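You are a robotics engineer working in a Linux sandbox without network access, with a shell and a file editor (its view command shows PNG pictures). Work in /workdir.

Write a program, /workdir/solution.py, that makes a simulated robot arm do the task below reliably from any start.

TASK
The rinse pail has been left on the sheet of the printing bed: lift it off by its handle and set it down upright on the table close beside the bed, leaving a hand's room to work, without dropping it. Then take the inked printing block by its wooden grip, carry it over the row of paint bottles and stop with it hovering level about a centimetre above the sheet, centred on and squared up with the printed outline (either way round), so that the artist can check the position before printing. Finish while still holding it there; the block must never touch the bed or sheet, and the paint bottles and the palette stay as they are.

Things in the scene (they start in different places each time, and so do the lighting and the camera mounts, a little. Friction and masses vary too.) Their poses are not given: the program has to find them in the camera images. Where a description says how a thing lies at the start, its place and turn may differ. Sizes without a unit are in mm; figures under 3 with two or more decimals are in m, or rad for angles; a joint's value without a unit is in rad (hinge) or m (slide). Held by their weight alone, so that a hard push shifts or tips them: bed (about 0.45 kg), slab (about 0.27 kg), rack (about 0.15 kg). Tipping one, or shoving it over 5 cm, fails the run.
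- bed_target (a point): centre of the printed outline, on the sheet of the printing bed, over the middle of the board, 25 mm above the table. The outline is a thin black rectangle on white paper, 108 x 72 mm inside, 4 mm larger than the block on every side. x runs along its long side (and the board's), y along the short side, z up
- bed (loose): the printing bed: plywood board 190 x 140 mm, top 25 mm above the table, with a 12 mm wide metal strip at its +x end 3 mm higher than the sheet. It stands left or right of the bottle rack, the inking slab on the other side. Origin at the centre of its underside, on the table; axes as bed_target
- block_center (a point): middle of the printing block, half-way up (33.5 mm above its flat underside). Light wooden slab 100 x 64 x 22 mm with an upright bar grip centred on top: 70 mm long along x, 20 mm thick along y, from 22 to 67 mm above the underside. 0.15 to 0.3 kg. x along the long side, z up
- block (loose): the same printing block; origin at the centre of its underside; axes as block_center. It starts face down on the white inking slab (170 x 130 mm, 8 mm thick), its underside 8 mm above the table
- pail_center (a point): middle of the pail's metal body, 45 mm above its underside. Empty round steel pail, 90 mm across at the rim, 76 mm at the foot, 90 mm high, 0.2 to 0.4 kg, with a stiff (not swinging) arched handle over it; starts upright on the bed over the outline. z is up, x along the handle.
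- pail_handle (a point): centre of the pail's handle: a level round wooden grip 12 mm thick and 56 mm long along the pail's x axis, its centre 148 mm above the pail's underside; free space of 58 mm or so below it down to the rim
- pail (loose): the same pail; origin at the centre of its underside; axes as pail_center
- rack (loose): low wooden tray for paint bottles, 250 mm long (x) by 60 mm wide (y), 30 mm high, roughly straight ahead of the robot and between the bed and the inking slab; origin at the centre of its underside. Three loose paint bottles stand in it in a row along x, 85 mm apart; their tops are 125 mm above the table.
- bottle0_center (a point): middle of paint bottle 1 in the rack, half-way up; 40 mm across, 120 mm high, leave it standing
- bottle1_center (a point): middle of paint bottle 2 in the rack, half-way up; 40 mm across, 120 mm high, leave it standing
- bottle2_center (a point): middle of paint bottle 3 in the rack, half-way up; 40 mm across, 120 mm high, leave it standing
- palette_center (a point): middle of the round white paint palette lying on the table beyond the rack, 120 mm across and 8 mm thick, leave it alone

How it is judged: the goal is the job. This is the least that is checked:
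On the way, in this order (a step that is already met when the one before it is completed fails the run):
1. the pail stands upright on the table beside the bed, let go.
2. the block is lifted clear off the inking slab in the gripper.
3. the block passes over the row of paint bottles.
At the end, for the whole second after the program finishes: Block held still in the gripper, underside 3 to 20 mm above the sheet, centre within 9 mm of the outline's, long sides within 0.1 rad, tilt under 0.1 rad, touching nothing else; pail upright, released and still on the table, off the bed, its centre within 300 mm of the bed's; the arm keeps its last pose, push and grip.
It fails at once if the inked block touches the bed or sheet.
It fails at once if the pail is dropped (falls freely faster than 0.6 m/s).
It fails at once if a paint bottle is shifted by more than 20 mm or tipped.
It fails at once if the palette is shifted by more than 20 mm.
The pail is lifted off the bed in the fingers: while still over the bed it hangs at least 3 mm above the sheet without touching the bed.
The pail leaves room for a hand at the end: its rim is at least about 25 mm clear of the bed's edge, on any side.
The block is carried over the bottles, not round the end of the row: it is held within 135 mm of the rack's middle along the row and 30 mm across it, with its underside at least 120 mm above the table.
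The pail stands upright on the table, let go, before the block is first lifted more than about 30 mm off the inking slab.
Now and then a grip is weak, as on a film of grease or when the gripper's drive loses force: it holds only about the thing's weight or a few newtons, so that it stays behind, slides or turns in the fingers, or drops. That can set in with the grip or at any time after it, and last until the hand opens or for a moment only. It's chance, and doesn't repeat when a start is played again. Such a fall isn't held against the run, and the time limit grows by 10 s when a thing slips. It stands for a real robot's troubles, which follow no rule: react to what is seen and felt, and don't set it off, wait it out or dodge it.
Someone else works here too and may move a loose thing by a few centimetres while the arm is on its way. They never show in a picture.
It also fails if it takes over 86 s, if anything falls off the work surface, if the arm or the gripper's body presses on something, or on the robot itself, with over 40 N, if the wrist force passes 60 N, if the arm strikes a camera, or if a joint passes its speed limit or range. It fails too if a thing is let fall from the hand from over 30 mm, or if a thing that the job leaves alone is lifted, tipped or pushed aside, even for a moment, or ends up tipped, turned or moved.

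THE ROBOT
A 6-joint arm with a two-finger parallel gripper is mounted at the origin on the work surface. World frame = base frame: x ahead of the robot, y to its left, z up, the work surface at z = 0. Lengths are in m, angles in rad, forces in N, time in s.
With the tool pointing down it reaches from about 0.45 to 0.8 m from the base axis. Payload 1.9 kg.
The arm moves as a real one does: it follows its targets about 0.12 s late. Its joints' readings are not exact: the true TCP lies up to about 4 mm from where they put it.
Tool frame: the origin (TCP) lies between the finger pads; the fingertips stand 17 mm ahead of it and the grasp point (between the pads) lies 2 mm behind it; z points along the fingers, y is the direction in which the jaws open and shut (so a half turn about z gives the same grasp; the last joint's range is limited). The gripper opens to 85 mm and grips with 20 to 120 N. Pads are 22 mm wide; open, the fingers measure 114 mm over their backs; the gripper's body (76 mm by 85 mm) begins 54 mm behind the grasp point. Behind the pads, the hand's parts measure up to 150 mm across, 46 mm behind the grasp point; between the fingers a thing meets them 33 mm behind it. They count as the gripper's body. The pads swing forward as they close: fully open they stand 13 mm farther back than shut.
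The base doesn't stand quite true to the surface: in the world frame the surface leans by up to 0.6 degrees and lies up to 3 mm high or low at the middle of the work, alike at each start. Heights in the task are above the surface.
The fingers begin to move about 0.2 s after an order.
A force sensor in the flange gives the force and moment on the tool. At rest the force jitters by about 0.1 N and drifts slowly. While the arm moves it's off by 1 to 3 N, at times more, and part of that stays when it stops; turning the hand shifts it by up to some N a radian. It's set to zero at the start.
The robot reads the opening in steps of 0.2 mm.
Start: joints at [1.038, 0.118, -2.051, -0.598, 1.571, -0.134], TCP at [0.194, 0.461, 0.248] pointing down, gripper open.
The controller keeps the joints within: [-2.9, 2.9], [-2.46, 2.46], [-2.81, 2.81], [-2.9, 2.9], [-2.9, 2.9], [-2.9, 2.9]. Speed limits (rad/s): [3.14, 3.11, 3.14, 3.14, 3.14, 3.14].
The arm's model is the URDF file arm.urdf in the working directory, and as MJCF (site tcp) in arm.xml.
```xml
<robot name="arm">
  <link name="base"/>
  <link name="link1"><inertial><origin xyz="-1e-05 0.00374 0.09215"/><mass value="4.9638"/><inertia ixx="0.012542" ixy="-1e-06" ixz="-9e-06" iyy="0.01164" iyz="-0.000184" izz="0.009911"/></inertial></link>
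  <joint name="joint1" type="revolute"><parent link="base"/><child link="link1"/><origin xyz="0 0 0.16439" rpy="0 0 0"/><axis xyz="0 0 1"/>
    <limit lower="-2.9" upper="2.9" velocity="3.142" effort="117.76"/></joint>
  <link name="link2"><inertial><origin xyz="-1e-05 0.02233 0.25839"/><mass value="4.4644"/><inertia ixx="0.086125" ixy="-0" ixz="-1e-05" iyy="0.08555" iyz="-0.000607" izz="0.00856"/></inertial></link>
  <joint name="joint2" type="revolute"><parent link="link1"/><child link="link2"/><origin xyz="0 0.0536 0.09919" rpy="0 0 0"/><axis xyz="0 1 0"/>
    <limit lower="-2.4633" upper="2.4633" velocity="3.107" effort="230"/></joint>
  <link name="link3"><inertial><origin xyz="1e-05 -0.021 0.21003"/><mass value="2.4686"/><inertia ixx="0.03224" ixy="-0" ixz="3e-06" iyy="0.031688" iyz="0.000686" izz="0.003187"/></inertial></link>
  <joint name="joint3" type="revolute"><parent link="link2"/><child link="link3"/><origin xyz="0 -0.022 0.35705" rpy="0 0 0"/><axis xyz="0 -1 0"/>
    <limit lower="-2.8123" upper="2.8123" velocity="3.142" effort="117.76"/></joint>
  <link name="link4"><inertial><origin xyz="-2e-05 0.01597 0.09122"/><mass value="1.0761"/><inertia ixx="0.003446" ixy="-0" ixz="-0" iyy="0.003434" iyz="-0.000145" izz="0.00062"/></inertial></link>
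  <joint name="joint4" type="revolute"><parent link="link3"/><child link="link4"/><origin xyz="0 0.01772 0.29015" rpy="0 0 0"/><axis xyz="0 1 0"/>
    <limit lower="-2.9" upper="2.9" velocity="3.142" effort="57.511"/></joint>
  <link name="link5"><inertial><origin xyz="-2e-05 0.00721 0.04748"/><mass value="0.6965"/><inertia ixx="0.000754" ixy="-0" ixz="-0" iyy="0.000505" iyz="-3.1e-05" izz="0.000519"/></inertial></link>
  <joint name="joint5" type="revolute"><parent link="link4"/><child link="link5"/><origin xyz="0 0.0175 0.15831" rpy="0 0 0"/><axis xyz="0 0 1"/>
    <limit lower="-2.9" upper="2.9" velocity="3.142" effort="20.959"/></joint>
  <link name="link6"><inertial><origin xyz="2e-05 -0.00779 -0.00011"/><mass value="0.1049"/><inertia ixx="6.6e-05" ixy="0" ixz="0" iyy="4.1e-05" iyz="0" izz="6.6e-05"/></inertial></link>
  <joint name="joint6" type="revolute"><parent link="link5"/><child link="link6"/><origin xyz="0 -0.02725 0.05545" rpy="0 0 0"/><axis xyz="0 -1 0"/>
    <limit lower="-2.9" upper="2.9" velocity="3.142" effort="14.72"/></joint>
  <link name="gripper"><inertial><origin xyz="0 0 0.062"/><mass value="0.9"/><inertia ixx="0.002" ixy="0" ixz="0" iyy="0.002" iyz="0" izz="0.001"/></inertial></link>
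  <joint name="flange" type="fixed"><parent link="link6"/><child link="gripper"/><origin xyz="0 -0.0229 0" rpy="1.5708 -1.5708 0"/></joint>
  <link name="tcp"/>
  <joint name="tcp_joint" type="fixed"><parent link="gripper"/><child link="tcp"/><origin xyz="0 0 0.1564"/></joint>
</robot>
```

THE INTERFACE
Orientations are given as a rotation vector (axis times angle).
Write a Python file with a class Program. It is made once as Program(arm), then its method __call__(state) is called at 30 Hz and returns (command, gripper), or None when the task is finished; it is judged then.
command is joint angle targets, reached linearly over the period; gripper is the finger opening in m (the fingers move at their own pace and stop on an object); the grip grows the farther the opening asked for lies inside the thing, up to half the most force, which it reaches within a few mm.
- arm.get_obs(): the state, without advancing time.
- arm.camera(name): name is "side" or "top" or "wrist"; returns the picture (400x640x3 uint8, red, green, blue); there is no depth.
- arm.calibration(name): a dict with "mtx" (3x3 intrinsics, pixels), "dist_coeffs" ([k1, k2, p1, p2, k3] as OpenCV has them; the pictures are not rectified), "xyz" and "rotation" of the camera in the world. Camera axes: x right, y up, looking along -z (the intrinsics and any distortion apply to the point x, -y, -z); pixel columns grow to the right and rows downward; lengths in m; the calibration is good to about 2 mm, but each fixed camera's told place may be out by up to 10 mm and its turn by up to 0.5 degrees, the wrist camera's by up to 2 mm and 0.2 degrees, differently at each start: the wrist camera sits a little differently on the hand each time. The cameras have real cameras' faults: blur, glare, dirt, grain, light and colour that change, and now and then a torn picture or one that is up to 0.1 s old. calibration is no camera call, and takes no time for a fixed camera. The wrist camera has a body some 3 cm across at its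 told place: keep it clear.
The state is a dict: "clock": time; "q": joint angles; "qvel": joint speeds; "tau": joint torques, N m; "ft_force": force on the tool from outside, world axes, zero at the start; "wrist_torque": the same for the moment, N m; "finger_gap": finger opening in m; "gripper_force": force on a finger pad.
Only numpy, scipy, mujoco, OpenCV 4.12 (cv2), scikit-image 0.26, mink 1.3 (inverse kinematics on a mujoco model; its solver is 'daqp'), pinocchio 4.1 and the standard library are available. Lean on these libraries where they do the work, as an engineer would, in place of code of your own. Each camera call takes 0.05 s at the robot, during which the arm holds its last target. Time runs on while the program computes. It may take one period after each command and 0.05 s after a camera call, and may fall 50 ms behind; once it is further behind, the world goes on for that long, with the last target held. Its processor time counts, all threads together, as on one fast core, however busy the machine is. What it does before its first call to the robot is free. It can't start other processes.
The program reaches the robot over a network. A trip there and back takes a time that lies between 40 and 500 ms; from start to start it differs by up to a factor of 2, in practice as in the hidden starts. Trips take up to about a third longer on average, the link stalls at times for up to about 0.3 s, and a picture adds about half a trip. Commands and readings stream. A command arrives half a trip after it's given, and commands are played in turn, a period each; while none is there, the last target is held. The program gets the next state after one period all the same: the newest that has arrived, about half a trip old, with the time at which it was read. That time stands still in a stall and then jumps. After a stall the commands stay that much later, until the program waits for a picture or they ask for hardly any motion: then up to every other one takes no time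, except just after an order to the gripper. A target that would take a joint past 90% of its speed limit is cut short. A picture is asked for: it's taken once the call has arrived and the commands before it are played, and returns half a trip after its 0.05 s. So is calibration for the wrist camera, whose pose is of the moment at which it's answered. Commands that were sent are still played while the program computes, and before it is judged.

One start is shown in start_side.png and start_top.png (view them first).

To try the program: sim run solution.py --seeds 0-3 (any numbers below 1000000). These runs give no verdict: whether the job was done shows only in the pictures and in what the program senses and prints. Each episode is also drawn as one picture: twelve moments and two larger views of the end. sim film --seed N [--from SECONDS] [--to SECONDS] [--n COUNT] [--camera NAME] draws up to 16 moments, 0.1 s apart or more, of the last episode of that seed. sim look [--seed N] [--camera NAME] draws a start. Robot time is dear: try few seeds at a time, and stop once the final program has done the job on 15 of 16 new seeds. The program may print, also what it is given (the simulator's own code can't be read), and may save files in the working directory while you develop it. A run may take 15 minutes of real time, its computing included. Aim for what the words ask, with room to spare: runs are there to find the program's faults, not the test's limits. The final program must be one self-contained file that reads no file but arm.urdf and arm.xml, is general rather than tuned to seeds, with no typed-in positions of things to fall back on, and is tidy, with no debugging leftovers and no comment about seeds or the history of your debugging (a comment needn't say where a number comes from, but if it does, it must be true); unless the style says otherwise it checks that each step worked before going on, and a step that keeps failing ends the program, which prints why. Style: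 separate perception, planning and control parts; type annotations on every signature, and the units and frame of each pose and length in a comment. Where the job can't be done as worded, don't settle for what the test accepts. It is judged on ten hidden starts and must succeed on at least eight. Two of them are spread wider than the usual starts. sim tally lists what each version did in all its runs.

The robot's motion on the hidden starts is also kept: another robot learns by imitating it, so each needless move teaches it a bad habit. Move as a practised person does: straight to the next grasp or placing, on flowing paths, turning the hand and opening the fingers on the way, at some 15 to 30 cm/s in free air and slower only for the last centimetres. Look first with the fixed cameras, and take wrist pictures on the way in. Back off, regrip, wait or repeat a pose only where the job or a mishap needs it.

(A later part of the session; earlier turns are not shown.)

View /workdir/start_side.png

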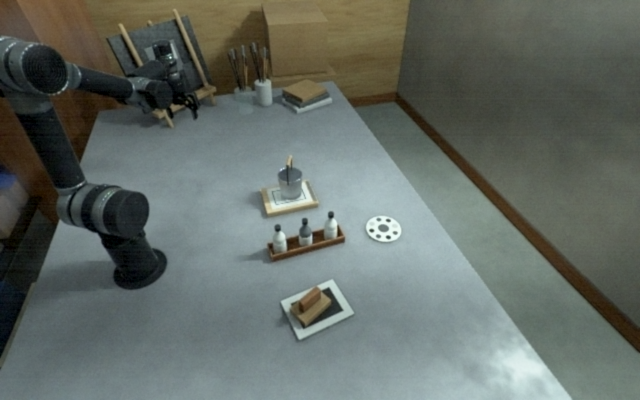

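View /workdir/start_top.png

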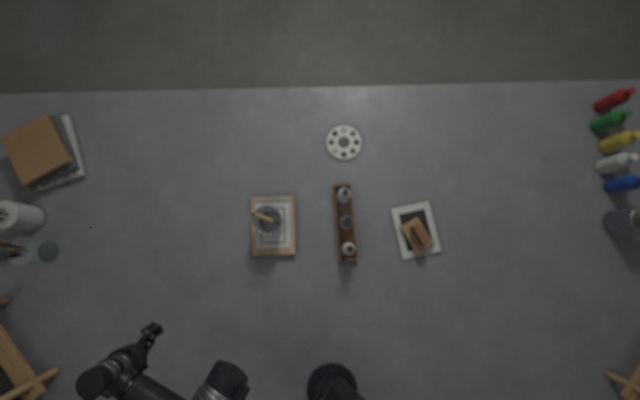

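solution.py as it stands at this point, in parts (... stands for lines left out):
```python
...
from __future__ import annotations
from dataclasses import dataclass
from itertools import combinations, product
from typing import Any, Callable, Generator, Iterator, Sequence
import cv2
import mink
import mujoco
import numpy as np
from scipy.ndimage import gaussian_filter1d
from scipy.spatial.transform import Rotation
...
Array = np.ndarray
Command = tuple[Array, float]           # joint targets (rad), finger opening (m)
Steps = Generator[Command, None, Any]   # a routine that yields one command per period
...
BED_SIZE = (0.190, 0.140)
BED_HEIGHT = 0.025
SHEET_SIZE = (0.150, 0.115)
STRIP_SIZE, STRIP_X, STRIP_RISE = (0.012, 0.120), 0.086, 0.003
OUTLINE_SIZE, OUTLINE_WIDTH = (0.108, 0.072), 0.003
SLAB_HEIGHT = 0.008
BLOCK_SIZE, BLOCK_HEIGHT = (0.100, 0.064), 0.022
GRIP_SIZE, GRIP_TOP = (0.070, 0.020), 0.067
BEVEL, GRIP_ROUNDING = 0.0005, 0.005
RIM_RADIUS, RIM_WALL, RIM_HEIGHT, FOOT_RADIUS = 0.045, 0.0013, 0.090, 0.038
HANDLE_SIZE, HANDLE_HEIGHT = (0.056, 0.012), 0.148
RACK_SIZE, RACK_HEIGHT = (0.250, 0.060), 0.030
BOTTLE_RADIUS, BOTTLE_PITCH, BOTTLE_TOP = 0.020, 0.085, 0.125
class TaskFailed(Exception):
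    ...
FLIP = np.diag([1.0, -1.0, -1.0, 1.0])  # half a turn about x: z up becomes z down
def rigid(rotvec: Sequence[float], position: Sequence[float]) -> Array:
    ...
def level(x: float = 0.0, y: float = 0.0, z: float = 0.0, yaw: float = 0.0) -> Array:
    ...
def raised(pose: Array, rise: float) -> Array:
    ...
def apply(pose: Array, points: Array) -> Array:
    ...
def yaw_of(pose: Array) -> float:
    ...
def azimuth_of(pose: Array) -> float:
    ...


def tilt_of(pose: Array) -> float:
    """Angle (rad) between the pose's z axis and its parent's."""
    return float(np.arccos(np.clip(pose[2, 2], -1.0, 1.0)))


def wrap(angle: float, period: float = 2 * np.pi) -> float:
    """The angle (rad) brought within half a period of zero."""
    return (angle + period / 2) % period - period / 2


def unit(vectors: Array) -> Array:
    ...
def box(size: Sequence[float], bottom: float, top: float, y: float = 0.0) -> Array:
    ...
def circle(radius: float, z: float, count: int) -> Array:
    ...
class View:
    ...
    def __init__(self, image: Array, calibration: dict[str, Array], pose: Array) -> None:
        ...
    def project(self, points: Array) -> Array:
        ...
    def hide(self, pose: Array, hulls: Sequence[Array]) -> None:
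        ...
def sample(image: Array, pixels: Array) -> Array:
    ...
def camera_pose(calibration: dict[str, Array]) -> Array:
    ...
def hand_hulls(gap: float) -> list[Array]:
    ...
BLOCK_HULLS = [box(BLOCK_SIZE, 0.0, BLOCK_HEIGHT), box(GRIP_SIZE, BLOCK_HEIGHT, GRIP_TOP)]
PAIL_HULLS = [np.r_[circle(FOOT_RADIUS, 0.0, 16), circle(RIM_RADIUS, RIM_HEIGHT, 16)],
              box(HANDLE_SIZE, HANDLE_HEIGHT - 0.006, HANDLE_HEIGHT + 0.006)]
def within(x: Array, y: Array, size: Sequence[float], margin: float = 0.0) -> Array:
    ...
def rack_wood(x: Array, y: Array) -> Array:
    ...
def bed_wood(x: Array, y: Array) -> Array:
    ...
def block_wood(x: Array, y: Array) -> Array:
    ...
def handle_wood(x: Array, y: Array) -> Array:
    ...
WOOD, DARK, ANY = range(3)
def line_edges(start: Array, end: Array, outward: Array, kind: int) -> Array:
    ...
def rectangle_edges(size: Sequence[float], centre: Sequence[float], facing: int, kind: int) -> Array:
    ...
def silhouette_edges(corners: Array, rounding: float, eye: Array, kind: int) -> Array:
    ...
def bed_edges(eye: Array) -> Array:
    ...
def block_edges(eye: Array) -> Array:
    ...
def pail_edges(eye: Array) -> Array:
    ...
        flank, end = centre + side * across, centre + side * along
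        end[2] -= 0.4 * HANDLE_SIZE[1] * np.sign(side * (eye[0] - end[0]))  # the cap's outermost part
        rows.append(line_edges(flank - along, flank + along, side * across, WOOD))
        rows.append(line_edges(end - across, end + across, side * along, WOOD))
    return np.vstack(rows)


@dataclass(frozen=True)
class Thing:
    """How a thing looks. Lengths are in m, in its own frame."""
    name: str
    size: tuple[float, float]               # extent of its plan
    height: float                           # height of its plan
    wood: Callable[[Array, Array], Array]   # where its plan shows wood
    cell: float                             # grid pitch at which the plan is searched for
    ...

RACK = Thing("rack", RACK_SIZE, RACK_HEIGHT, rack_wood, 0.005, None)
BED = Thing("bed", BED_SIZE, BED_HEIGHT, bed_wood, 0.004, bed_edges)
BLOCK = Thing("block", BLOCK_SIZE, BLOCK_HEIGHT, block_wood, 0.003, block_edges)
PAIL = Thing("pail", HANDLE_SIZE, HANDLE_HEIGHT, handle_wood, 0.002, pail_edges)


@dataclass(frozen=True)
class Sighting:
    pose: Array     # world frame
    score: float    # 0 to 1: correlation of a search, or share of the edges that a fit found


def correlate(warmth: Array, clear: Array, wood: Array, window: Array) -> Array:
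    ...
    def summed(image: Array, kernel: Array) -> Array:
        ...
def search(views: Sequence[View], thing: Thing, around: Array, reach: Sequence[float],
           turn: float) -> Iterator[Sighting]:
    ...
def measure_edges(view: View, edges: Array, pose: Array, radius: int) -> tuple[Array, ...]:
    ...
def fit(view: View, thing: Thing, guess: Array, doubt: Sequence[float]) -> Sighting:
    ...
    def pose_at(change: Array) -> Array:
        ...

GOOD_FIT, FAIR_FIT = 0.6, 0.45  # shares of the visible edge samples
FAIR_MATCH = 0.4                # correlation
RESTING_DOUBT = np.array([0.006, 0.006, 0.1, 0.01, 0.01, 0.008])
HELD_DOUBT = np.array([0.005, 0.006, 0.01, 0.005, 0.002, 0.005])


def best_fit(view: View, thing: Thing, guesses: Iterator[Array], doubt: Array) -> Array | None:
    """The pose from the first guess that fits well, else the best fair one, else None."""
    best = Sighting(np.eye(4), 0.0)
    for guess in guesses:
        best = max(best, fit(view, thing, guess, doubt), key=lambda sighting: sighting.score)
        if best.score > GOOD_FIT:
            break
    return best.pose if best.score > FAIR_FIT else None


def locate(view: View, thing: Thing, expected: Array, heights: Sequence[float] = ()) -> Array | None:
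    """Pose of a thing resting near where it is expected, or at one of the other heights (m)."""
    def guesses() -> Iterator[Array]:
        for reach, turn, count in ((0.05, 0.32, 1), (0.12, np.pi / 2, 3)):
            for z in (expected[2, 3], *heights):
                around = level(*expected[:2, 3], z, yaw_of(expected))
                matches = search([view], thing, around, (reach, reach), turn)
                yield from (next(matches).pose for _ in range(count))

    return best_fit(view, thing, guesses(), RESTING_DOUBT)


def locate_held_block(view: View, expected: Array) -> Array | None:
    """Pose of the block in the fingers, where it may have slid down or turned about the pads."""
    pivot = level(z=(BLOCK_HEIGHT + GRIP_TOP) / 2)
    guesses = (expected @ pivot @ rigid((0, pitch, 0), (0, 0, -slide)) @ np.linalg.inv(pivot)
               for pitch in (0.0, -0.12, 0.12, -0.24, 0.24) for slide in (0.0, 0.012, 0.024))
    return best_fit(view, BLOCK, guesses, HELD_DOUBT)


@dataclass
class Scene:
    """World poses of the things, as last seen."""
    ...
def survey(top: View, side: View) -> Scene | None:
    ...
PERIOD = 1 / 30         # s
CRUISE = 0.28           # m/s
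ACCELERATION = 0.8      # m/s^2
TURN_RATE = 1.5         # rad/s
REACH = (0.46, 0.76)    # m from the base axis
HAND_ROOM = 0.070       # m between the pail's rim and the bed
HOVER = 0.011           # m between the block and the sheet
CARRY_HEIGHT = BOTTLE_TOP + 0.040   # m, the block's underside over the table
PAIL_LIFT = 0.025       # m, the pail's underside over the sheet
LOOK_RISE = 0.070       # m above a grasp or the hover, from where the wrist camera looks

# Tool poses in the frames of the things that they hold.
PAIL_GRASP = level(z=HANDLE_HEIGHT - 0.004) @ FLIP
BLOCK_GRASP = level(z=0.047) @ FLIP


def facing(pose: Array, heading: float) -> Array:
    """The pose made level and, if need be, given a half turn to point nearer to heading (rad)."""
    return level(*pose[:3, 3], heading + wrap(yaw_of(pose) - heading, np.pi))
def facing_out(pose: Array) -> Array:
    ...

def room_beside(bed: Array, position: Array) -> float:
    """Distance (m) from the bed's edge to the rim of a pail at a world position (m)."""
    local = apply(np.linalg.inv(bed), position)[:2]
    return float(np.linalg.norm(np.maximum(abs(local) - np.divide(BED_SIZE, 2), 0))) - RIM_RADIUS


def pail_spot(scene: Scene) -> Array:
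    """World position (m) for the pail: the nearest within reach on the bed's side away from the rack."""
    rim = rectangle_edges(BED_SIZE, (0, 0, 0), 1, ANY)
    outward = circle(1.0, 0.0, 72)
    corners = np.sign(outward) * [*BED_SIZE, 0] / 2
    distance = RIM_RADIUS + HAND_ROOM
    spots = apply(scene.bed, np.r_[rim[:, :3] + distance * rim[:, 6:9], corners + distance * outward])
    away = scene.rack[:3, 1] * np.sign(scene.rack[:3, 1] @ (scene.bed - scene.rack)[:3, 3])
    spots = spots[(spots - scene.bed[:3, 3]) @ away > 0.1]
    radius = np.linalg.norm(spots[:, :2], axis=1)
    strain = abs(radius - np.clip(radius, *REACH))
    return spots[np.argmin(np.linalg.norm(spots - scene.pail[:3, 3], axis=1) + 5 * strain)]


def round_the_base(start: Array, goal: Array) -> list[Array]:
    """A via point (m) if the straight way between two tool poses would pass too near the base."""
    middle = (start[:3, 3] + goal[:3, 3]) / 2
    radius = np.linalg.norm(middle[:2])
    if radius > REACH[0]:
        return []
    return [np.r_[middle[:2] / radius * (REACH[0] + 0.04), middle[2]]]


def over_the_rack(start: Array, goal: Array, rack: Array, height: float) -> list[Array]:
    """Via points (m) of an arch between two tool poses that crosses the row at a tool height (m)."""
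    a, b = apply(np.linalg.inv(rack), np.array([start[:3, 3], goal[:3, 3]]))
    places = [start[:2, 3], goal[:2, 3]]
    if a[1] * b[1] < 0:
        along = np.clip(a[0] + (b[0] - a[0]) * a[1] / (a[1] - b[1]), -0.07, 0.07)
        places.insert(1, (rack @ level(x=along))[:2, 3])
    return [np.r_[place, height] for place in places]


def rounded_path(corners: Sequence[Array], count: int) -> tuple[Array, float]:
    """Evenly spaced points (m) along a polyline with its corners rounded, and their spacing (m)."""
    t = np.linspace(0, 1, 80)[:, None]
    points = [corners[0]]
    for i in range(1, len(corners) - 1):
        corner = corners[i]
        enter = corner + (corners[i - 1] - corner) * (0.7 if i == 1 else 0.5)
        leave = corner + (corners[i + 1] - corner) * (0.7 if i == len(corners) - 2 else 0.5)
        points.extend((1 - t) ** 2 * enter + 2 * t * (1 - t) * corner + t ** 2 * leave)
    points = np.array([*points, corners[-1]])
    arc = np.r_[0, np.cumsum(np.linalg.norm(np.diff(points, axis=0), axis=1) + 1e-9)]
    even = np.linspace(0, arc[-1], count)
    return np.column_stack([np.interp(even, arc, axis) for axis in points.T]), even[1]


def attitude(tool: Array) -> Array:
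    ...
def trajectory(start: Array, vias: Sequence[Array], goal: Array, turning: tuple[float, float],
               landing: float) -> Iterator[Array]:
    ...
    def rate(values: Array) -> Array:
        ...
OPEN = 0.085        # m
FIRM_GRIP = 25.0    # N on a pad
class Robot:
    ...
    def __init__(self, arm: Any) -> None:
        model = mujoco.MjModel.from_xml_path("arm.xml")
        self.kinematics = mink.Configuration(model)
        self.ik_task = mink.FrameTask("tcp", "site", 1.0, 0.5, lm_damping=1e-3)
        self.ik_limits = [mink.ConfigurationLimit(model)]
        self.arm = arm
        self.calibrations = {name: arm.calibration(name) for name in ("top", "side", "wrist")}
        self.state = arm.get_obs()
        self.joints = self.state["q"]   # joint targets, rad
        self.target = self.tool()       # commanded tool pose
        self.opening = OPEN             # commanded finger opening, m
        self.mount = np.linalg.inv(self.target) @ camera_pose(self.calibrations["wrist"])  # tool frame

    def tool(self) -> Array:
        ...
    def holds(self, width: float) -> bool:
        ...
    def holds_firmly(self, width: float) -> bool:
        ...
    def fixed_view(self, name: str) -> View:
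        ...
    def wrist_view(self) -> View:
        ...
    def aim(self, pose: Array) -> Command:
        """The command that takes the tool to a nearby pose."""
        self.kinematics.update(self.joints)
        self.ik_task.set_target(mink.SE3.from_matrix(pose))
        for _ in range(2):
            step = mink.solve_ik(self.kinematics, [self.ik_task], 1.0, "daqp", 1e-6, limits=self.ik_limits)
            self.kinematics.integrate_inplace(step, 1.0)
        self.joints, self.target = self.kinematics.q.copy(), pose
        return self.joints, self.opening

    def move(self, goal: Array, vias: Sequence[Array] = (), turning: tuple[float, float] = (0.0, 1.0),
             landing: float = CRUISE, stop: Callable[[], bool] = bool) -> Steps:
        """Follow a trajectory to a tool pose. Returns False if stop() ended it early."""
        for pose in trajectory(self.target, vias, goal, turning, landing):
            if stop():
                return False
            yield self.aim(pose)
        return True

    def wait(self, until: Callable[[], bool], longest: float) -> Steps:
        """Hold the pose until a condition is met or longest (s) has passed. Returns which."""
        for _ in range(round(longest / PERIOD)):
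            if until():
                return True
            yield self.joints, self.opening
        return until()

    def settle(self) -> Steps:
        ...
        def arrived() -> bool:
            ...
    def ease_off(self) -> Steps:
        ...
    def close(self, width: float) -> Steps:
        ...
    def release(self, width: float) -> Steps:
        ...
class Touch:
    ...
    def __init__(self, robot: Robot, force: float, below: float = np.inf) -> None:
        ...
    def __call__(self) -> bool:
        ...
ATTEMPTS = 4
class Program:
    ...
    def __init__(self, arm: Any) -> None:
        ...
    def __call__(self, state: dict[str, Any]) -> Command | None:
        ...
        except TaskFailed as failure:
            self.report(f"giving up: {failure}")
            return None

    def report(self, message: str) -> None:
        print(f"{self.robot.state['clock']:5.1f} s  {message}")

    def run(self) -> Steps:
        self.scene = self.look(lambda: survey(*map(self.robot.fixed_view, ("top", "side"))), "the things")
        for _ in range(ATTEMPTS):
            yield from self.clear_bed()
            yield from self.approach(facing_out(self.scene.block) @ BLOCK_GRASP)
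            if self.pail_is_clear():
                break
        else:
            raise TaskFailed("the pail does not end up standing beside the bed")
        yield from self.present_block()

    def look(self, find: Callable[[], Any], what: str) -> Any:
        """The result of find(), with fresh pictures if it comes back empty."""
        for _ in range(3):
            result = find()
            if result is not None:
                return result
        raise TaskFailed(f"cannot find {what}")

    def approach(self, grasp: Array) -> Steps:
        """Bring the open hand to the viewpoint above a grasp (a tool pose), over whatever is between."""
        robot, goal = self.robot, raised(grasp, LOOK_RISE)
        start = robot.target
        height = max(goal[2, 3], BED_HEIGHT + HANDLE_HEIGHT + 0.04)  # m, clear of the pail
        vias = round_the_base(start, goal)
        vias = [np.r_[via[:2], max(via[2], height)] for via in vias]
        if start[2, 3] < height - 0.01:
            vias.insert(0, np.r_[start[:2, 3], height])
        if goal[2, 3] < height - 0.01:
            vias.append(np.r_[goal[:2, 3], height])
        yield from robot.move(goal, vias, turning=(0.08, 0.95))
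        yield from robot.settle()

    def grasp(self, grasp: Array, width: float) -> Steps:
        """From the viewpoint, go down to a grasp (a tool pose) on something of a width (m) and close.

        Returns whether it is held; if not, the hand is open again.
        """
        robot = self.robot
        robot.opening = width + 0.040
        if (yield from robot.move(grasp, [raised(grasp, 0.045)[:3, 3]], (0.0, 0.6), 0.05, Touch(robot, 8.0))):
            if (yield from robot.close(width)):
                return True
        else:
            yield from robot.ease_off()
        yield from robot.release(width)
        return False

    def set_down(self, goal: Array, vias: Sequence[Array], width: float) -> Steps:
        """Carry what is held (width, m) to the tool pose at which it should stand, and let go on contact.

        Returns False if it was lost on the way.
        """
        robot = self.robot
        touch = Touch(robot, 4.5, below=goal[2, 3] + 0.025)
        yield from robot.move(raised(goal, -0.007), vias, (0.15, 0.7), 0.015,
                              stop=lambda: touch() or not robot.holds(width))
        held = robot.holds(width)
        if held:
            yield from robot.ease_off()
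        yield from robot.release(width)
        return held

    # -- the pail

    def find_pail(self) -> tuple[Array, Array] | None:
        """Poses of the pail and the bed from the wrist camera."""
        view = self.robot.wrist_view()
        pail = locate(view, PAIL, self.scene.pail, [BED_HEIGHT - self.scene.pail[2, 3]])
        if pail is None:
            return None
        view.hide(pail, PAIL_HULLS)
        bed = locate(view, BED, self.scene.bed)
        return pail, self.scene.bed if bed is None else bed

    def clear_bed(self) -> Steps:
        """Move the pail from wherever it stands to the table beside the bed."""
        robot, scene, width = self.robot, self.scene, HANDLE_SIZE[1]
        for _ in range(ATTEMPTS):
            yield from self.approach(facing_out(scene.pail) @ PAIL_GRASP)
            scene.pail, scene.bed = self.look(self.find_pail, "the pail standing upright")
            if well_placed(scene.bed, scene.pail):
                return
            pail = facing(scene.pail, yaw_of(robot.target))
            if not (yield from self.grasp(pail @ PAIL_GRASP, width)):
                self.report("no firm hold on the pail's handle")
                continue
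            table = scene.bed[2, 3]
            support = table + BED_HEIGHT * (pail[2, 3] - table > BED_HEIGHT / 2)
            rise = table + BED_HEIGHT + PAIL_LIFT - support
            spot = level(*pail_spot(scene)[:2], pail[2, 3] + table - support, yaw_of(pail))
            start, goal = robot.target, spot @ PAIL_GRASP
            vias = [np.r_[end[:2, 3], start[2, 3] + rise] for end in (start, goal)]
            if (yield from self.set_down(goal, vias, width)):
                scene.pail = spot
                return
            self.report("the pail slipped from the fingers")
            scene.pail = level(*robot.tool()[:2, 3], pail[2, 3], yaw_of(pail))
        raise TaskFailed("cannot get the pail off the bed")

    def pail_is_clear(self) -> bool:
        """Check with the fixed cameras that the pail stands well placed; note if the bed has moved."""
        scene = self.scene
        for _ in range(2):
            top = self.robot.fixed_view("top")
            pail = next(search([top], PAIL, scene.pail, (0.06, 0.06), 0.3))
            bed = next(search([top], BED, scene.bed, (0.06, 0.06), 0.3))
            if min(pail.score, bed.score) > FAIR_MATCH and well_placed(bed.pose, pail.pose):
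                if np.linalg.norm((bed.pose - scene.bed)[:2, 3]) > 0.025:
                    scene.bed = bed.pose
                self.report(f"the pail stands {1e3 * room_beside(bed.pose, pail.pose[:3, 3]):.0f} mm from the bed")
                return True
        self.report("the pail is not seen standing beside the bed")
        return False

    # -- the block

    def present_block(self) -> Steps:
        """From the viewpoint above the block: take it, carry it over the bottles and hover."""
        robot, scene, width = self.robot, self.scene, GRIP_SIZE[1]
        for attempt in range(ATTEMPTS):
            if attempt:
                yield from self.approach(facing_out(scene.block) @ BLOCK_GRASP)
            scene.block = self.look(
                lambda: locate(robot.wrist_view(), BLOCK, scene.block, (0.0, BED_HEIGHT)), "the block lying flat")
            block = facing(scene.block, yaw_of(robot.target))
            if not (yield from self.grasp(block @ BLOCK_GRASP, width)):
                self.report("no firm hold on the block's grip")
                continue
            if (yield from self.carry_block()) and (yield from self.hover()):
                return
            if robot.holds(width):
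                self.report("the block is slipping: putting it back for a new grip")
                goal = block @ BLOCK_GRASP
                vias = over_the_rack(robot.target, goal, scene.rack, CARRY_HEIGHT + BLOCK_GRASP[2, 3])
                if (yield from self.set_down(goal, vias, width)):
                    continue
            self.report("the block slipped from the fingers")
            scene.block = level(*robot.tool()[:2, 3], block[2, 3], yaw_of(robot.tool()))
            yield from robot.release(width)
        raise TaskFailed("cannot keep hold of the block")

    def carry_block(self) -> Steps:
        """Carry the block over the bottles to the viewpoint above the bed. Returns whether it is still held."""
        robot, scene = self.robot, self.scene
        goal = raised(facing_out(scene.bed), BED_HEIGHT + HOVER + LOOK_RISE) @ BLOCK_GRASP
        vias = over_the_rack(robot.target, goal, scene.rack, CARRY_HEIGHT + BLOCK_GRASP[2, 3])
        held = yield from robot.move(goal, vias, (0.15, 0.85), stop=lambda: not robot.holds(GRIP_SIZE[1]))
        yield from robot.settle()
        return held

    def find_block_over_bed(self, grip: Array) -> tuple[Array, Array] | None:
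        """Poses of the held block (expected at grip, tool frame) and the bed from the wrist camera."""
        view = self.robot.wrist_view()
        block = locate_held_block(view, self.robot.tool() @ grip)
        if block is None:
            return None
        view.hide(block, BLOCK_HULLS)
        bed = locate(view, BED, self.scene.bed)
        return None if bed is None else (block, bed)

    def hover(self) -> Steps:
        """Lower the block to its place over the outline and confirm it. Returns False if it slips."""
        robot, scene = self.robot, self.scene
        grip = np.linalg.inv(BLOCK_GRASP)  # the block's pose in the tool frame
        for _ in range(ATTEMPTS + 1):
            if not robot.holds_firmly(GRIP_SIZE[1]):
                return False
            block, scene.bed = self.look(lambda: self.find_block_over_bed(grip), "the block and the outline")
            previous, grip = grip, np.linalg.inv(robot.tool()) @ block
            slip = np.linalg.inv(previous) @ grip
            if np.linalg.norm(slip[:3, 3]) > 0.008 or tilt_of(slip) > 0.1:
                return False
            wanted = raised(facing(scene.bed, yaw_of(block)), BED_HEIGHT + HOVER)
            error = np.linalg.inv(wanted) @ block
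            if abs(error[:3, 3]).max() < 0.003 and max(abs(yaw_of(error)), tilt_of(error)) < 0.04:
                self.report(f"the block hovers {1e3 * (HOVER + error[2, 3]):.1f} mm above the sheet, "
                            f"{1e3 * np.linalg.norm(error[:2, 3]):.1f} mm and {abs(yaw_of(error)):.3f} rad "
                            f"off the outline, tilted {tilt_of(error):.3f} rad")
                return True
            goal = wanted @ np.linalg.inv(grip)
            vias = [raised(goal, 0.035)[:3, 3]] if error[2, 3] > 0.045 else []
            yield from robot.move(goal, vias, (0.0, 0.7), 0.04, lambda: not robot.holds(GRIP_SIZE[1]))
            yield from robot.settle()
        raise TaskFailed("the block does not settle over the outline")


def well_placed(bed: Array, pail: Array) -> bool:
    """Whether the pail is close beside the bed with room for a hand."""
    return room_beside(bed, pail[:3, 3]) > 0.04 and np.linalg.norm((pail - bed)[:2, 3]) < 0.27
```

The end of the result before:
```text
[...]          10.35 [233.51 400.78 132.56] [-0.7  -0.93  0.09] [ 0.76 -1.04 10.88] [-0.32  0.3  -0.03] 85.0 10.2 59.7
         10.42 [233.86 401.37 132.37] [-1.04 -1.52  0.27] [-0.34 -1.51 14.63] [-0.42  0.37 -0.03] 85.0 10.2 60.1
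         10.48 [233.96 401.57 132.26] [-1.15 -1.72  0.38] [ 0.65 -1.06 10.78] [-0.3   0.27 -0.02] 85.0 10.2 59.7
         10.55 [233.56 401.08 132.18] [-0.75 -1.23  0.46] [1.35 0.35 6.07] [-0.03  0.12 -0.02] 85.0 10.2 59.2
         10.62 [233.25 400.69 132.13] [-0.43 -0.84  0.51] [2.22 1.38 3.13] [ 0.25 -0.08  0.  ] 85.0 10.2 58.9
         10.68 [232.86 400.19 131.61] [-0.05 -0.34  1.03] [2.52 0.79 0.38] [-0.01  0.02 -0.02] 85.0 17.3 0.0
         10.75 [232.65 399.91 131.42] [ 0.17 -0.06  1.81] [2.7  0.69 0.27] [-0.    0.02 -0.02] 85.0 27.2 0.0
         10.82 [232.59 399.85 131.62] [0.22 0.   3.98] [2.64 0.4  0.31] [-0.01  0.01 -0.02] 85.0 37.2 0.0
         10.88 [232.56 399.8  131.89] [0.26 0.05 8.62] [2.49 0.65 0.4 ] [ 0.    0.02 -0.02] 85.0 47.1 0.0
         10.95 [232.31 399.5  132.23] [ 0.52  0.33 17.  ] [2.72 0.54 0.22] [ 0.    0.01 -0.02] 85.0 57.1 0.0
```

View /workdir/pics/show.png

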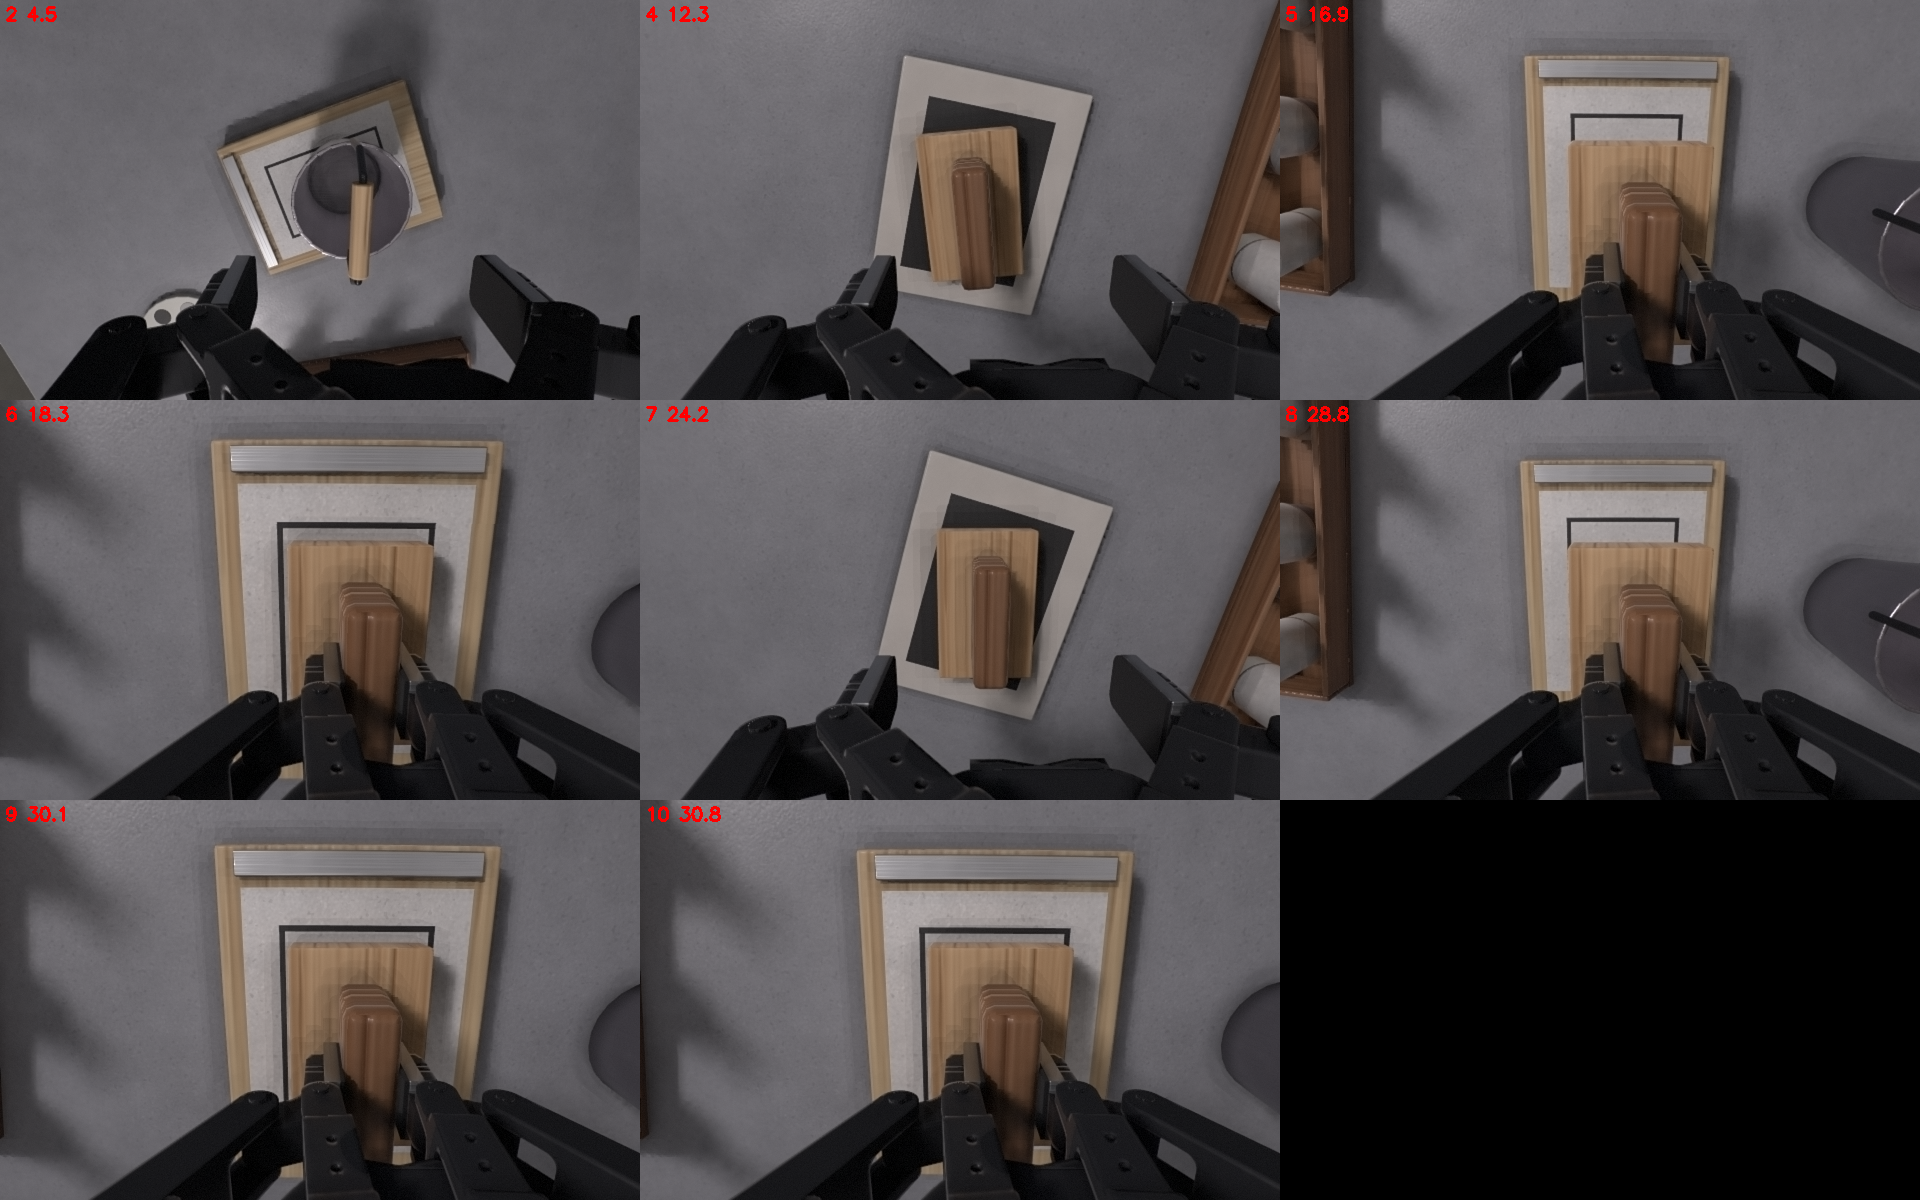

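```bash
cd /workdir; python - <<'E'
exec(open('dev/ed.py').read())
between('def locate_held_block','@dataclass\nclass Scene','''def locate_pail_and_bed(view: View, pail: Array, bed: Array) -> tuple[Array, Array] | None:
    """Poses of the upright pail and of the bed, near the expected ones."""
    seen = locate(view, PAIL, pail, (bed[2, 3], bed[2, 3] + BED_HEIGHT))
    if seen is None:
        return None
    view.hide(seen, PAIL_HULLS)
    seen_bed = locate(view, BED, bed)
    bed = bed if seen_bed is None else seen_bed
    # What the pail stands on gives its height better than its apparent size does.
    on_bed = within(*apply(np.linalg.inv(bed), seen[:3, 3])[:2], BED_SIZE)
    z = bed[2, 3] + BED_HEIGHT * on_bed
    sight = seen[:3, 3] + [0, 0, HANDLE_HEIGHT] - view.pose[:3, 3]
    return level(*(seen[:3, 3] + sight * (z - seen[2, 3]) / sight[2]), yaw_of(seen)), bed


def locate_held_block(view: View, expected: Array) -> Array | None:
    """Pose of the block in the fingers, where it may have slid or turned about the pads."""
    pivot = level(z=(BLOCK_HEIGHT + GRIP_TOP) / 2)
    guesses = (expected @ pivot @ rigid((0, pitch, 0), (0, 0, -slide)) @ np.linalg.inv(pivot)
               for pitch in (0.0, -0.1, 0.1) for slide in (0.0, 0.008, 0.016))
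    best = max((fit(view, BLOCK, guess, HELD_DOUBT) for guess in guesses), key=lambda seen: seen.score)
    return best.pose if best.score > GOOD_FIT else None


class GripWatch:
    """Remembers how the far end of the held block's grip looks, to tell if it moves in the fingers."""

    def __init__(self, view: View, block: Array) -> None:
        end = box((0.012, GRIP_SIZE[1] + 0.006), BLOCK_HEIGHT, GRIP_TOP) + [GRIP_SIZE[0] / 2 - 0.004, 0, 0]
        self.rectangle = cv2.boundingRect(view.project(apply(block, end)).astype(np.float32))  # px
        self.patch = self.texture(view, 0)

    def texture(self, view: View, margin: int) -> Array:
        left, top, width, height = self.rectangle
        size = (width + 2 * margin, height + 2 * margin)
        shade = cv2.log(view.colour[..., 1].copy())
        detail = np.clip(shade - cv2.GaussianBlur(shade, (0, 0), 2.5), -0.08, 0.08)
        return cv2.getRectSubPix(detail, size, (left + (width - 1) / 2, top + (height - 1) / 2))

    def moved(self, view: View) -> bool:
        margin = 12  # px
        scores = cv2.matchTemplate(self.texture(view, margin), self.patch, cv2.TM_CCOEFF_NORMED)
        _, score, _, place = cv2.minMaxLoc(scores)
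        return score < FAIR_MATCH or abs(np.subtract(place, margin)).max() > 2


''')
between('def best_fit','def locate_pail_and_bed','''def locate(view: View, thing: Thing, expected: Array, heights: Sequence[float] = ()) -> Array | None:
    """Pose of a thing resting near where it is expected, or else at one of the other heights (m)."""
    def guesses() -> Iterator[Array]:
        yield next(search([view], thing, expected, (0.05, 0.05), 0.32)).pose
        for z in heights or (expected[2, 3],):
            matches = search([view], thing, level(*expected[:2, 3], z, yaw_of(expected)), (0.12, 0.12), np.pi / 2)
            yield from (next(matches).pose for _ in range(3))

    best = Sighting(expected, 0.0)
    for guess in guesses():
        seen = fit(view, thing, level(*guess[:3, 3], yaw_of(guess)), RESTING_DOUBT)
        best = max(best, seen, key=lambda sighting: sighting.score)
        if best.score > GOOD_FIT:
            break
    return best.pose if best.score > FAIR_FIT else None


''')
rep("PAIL_LIFT = 0.025 ","PAIL_LIFT = 0.030 ")
rep("HANDLE_HEIGHT - 0.004) @ FLIP","HANDLE_HEIGHT - 0.006) @ FLIP")
rep("LOOK_RISE = 0.070 ","TRAVEL_HEIGHT = 0.215   # m, the empty tool over the table: clear of the bottles and the pail\nLOOK_RISE = 0.070 ")
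between('def round_the_base','def over_the_rack','''def way_across(start: Array, goal: Array) -> list[Array]:
    """Via points (m) between two poses of the empty tool: over the things and round the base."""
    a, b = start[:3, 3], goal[:3, 3]
    height = max(TRAVEL_HEIGHT if apart(start, goal) > 0.05 else 0.0, b[2])
    vias = []
    if a[2] < height - 0.01:
        vias.append(np.r_[a[:2], height])
    middle = (a + b)[:2] / 2
    if apart(start, goal) > 0.3 and np.linalg.norm(middle) < REACH[0] - 0.03:
        vias.append(np.r_[unit(middle) * REACH[0], height])
    if b[2] < height - 0.01:
        vias.append(np.r_[b[:2], height])
    return vias


''')
rep('''def wrap(angle''','''def apart(a: Array, b: Array) -> float:
    """Horizontal distance (m) between two poses."""
    return float(np.linalg.norm(a[:2, 3] - b[:2, 3]))


def wrap(angle''')
rep('''def pail_spot(''','''def well_placed(bed: Array, pail: Array) -> bool:
    """Whether the pail is close beside the bed with room for a hand."""
    return room_beside(bed, pail[:3, 3]) > 0.04 and apart(pail, bed) < 0.27


def beside_row(rack: Array, pose: Array) -> float:
    """Signed distance (m) of a pose from the line of the bottles, along the rack's y."""
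    return float(apply(np.linalg.inv(rack), pose[:3, 3])[1])


def pail_spot(''')
rep('''        self.opening = OPEN             # commanded finger opening, m
''','''        self.advance = np.zeros(3)      # the target's last step, m per period
        self.opening = OPEN             # commanded finger opening, m
''')
rep('''        self.joints, self.target = self''','''        self.advance = pose[:3, 3] - self.target[:3, 3]
        self.joints, self.target = self''')
rep('''    def wait(self''','''    def brake(self) -> Steps:
        """Come smoothly to rest after a move that was ended early."""
        advance = self.advance
        for share in (0.8, 0.6, 0.4, 0.2):
            yield self.aim(level(*(share * advance)) @ self.target)

    def wait(self''')
s=s[:s.index('    def run(self)')]+'''    def run(self) -> Steps:
        robot = self.robot
        self.scene = yield from self.look(
            lambda: survey(robot.fixed_view("top"), robot.fixed_view("side")), "the things on the table")
        for _ in range(ATTEMPTS):
            yield from self.clear_bed()
            yield from self.approach(facing_out(self.scene.block) @ BLOCK_GRASP)
            if self.pail_is_clear():
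                break
        else:
            raise TaskFailed("the pail does not end up standing beside the bed")
        yield from self.present_block()

    # -- steps shared by the pail and the block

    def look(self, find: Callable[[], Any], what: str) -> Steps:
        """Return the result of find() with the arm at rest, trying fresh pictures if it is None."""
        yield from self.robot.settle()
        for _ in range(ATTEMPTS):
            result = find()
            if result is not None:
                return result
        raise TaskFailed(f"cannot find {what}")

    def approach(self, grasp: Array) -> Steps:
        """Bring the open hand to the viewpoint above a grasp (a tool pose)."""
        goal = raised(grasp, LOOK_RISE)
        yield from self.robot.move(goal, way_across(self.robot.target, goal), turning=(0.08, 0.95))

    def grasp(self, grasp: Array, width: float) -> Steps:
        """From the viewpoint, go down to a grasp (a tool pose) on something of a width (m) and close.

        Returns whether it is held; if not, the hand is open again.
        """
        robot = self.robot
        robot.opening = width + 0.040
        above = raised(grasp, 0.045 if apart(robot.target, grasp) < 0.025 else LOOK_RISE)
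        if (yield from robot.move(grasp, [above[:3, 3]], (0.0, 0.6), 0.05, Touch(robot, 8.0))):
            if (yield from robot.close(width)):
                return True
        else:
            yield from robot.ease_off()
        yield from robot.release(width)
        return False

    def set_down(self, goal: Array, vias: Sequence[Array], width: float,
                 turn_back: Callable[[], bool] = bool) -> Steps:
        """Carry what is held (width, m) to the tool pose at which it should stand, and let go on contact.

        If turn_back() says so on the way, it is put back where it was. Returns the tool pose at which
        it left the fingers, and whether it got to the goal.
        """
        robot, origin = self.robot, self.robot.target
        touch = Touch(robot, 4.5, below=goal[2, 3] + 0.025)
        yield from robot.move(raised(goal, -0.007), vias, (0.15, 0.7), 0.015,
                              stop=lambda: touch() or turn_back() or not robot.holds(width))
        where, held = robot.tool(), robot.holds(width)
        if held and turn_back():
            yield from robot.brake()
            where, _ = yield from self.set_down(origin, [raised(origin, 0.02)[:3, 3]], width)
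            return where, False
        yield from robot.ease_off() if held else robot.brake()
        yield from robot.release(width)
        return where, held

    # -- the pail

    def clear_bed(self) -> Steps:
        """Move the pail from wherever it stands to the table beside the bed."""
        robot, scene = self.robot, self.scene
        for _ in range(ATTEMPTS):
            yield from self.approach(facing_out(scene.pail) @ PAIL_GRASP)
            scene.pail, scene.bed = yield from self.look(
                lambda: locate_pail_and_bed(robot.wrist_view(), scene.pail, scene.bed), "the pail standing upright")
            if well_placed(scene.bed, scene.pail):
                return
            if not (yield from self.grasp(facing(scene.pail, yaw_of(robot.target)) @ PAIL_GRASP, HANDLE_SIZE[1])):
                self.report("no firm hold on the pail's handle")
            elif (yield from self.carry_pail()):
                return
            else:
                self.report("the pail slipped in the fingers")
        raise TaskFailed("cannot get the pail off the bed")

    def carry_pail(self) -> Steps:
        """Lift the pail and set it down beside the bed. Returns whether it got there in the fingers."""
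        robot, scene, width = self.robot, self.scene, HANDLE_SIZE[1]
        start, table = robot.target, scene.bed[2, 3]
        goal = level(*pail_spot(scene)[:2], table, yaw_of(start)) @ PAIL_GRASP
        vias = [np.r_[end[:2, 3], goal[2, 3] + BED_HEIGHT + PAIL_LIFT] for end in (start, goal)]
        where, placed = yield from self.set_down(
            goal, vias, width, lambda: not robot.holds_firmly(width) and apart(robot.target, start) < 0.05)
        scene.pail = level(*where[:2, 3], table if placed else scene.pail[2, 3], yaw_of(where))
        return placed

    def pail_is_clear(self) -> bool:
        """Check with the top camera that the pail stands well placed; note if the bed has moved."""
        scene = self.scene
        for _ in range(ATTEMPTS):
            top = self.robot.fixed_view("top")
            pail = next(search([top], PAIL, scene.pail, (0.06, 0.06), 0.3))
            bed = next(search([top], BED, scene.bed, (0.06, 0.06), 0.3))
            if min(pail.score, bed.score) > FAIR_MATCH and well_placed(bed.pose, pail.pose):
                if apart(bed.pose, scene.bed) > 0.025:
                    scene.bed = bed.pose
                self.report(f"the pail stands {1e3 * room_beside(bed.pose, pail.pose[:3, 3]):.0f} mm from the bed")
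                return True
        self.report("the pail is not seen standing beside the bed")
        return False

    # -- the block

    def present_block(self) -> Steps:
        """From the viewpoint above the block: take it, carry it over the bottles and hover."""
        robot, scene, width = self.robot, self.scene, GRIP_SIZE[1]
        yield from self.find_block()
        on_slab = facing_out(scene.block) @ BLOCK_GRASP
        for _ in range(ATTEMPTS):
            if (yield from self.grasp(facing(scene.block, yaw_of(robot.target)) @ BLOCK_GRASP, width)):
                if (yield from self.deliver_block()):
                    return
                yield from self.recover_block(on_slab)
            else:
                self.report("no firm hold on the block's grip")
            yield from self.approach(facing_out(scene.block) @ BLOCK_GRASP)
            yield from self.find_block()
        raise TaskFailed("cannot keep hold of the block")

    def find_block(self) -> Steps:
        """Update the pose of the block, on the slab, the table or the bed, from the wrist camera."""
        scene = self.scene
        scene.block = yield from self.look(
            lambda: locate(self.robot.wrist_view(), BLOCK, scene.block, (0.0, BED_HEIGHT)), "the block lying flat")
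        if abs(beside_row(scene.rack, scene.block)) < 0.085:
            raise TaskFailed("the block lies too near the bottles to be grasped")

    def deliver_block(self) -> Steps:
        """Carry the grasped block over the bottles and hover. Returns False if the hold is not good."""
        robot, scene = self.robot, self.scene
        view = robot.wrist_view()
        block = locate_held_block(view, robot.tool() @ np.linalg.inv(BLOCK_GRASP))
        if block is None:
            return False
        grip, watch = np.linalg.inv(robot.tool()) @ block, GripWatch(view, block)
        goal = raised(facing_out(scene.bed), BED_HEIGHT + HOVER + LOOK_RISE) @ BLOCK_GRASP
        vias = over_the_rack(robot.target, goal, scene.rack, CARRY_HEIGHT + BLOCK_GRASP[2, 3])
        if not (yield from robot.move(goal, vias, (0.15, 0.85), stop=self.block_is_loose)):
            return False
        return (yield from self.hover(grip, watch))

    def block_is_loose(self) -> bool:
        return not self.robot.holds_firmly(GRIP_SIZE[1])

    def hover(self, grip: Array, watch: GripWatch) -> Steps:
        """Lower the block (at grip in the tool frame) to its place over the outline, and confirm it there.

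        Returns False if it slips too far or keeps slipping.
        """
        robot, scene = self.robot, self.scene
        slips = 0
        for _ in range(2 * ATTEMPTS):
            yield from robot.settle()
            view = robot.wrist_view()
            block, moved = robot.tool() @ grip, watch.moved(view)
            if moved:
                self.report("the block has moved in the fingers")
                block, slips = locate_held_block(view, block), slips + 1
                if block is None or slips > 2:
                    return False
                grip, watch = np.linalg.inv(robot.tool()) @ block, GripWatch(view, block)
            if self.block_is_loose() or np.linalg.norm((BLOCK_GRASP @ grip)[:3, 3]) > 0.018:
                return False
            view.hide(block, BLOCK_HULLS)
            bed = locate(view, BED, scene.bed)
            if bed is None:
                continue
            scene.bed = bed
            wanted = raised(facing(bed, yaw_of(block)), BED_HEIGHT + HOVER)
            error = np.linalg.inv(wanted) @ block
            if abs(error[:3, 3]).max() > 0.003 or max(abs(yaw_of(error)), tilt_of(error)) > 0.035:
                goal = wanted @ np.linalg.inv(grip)
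                vias = [raised(goal, 0.035)[:3, 3]] if error[2, 3] > 0.045 else []
                if not (yield from robot.move(goal, vias, (0.0, 0.7), 0.04, self.block_is_loose)):
                    return False
            elif not moved:
                self.report(f"the block hovers {1e3 * (HOVER + error[2, 3]):.1f} mm above the sheet, "
                            f"{1e3 * np.linalg.norm(error[:2, 3]):.1f} mm and {abs(yaw_of(error)):.3f} rad "
                            f"off the outline")
                return True
        raise TaskFailed("cannot confirm the block's place over the outline")

    def recover_block(self, on_slab: Array) -> Steps:
        """Put a badly held block back (on_slab is the tool pose for that), or find one that fell."""
        robot, scene, width = self.robot, self.scene, GRIP_SIZE[1]
        where = robot.tool()
        yield from robot.brake()
        if robot.holds(width):
            self.report("the block is badly held: putting it back for a new grip")
            vias = over_the_rack(robot.target, on_slab, scene.rack, CARRY_HEIGHT + BLOCK_GRASP[2, 3])
            where, placed = yield from self.set_down(on_slab, vias, width)
            if placed:
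                scene.block = on_slab @ np.linalg.inv(BLOCK_GRASP)
                return
        self.report("the block slipped from the fingers")
        yield from robot.release(width)
        scene.block = level(*where[:2, 3], SLAB_HEIGHT, yaw_of(where))
        if apart(where, on_slab) > 0.03:
            overview = level(*where[:2, 3], TRAVEL_HEIGHT, yaw_of(where)) @ FLIP
            yield from robot.move(overview, way_across(robot.target, overview))
            yield from self.find_block()
'''
between('def over_the_rack','def rounded_path','''def over_the_rack(start: Array, goal: Array, rack: Array) -> list[Array]:
    """Via points (m) between two tool poses with the block: an arch over the row, if that lies between."""
    a, b = apply(np.linalg.inv(rack), np.array([start[:3, 3], goal[:3, 3]]))
    if apart(start, goal) < 0.06:
        return [np.r_[start[:2, 3], max(start[2, 3], goal[2, 3])], np.r_[goal[:2, 3], max(start[2, 3], goal[2, 3])]]
    places = [start[:2, 3], goal[:2, 3]]
    if a[1] * b[1] < 0:
        along = np.clip(a[0] + (b[0] - a[0]) * a[1] / (a[1] - b[1]), -0.07, 0.07)
        places.insert(1, (rack @ level(x=along))[:2, 3])
    return [np.r_[place, CARRY_HEIGHT + BLOCK_GRASP[2, 3]] for place in places]


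''')
s=s.replace("scene.rack, CARRY_HEIGHT + BLOCK_GRASP[2, 3])","scene.rack)")
save()
E
cat > dev/gw.py <<'E'
import sys,pickle,time,glob; sys.path.insert(0,'.')
from solution import *
for f in sys.argv[1:]:
    pics=pickle.load(open(f,'rb'))[1]; w=None; out=[]
    for p in pics:
        tag,cam,im,cal,pose,st,tool=p[:7]
        if cam!='wrist': continue
        if not .016<st['finger_gap']<.024: w=None; continue
        v=View(im,cal,pose); v.hide(tool,hand_hulls(st['finger_gap']))
        if w is None:
            t=time.time(); b=locate_held_block(v,tool@FLIP@level(z=-.05)); w=GripWatch(v,b); out.append(f'ref {w.rectangle} {time.time()-t:.2f}s')
        else:
            sc=cv2.matchTemplate(w.texture(v,12),w.patch,cv2.TM_CCOEFF_NORMED); _,s,_,pl=cv2.minMaxLoc(sc); out.append('%.2f %s'%(s,np.subtract(pl,12)))
    print(f,*out)
E
python dev/gw.py data/p?.pkl data/run_*.pkl
```

```text
data/p0.pkl ref (332, 171, 87, 64) 0.06s 0.69 [0 0] 0.70 [0 0] 0.70 [0 0]
data/p1.pkl ref (326, 170, 85, 49) 0.05s 0.84 [0 0] 0.84 [0 0] 0.85 [0 0]
data/p2.pkl ref (329, 173, 86, 52) 0.05s 0.91 [0 0] 0.91 [0 0] 0.91 [0 0]
data/run_11.pkl ref (330, 172, 83, 61) 0.05s 0.97 [0 0]
data/run_3.pkl ref (328, 169, 82, 48) 0.05s 0.99 [0 0] ref (331, 179, 91, 68) 0.05s 0.99 [0 0] 0.99 [0 0]
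data/run_5.pkl ref (333, 173, 92, 68) 0.05s 0.97 [0 0]
data/run_9.pkl ref (333, 170, 91, 53) 0.04s 0.96 [0 0] 0.96 [0 0]
```

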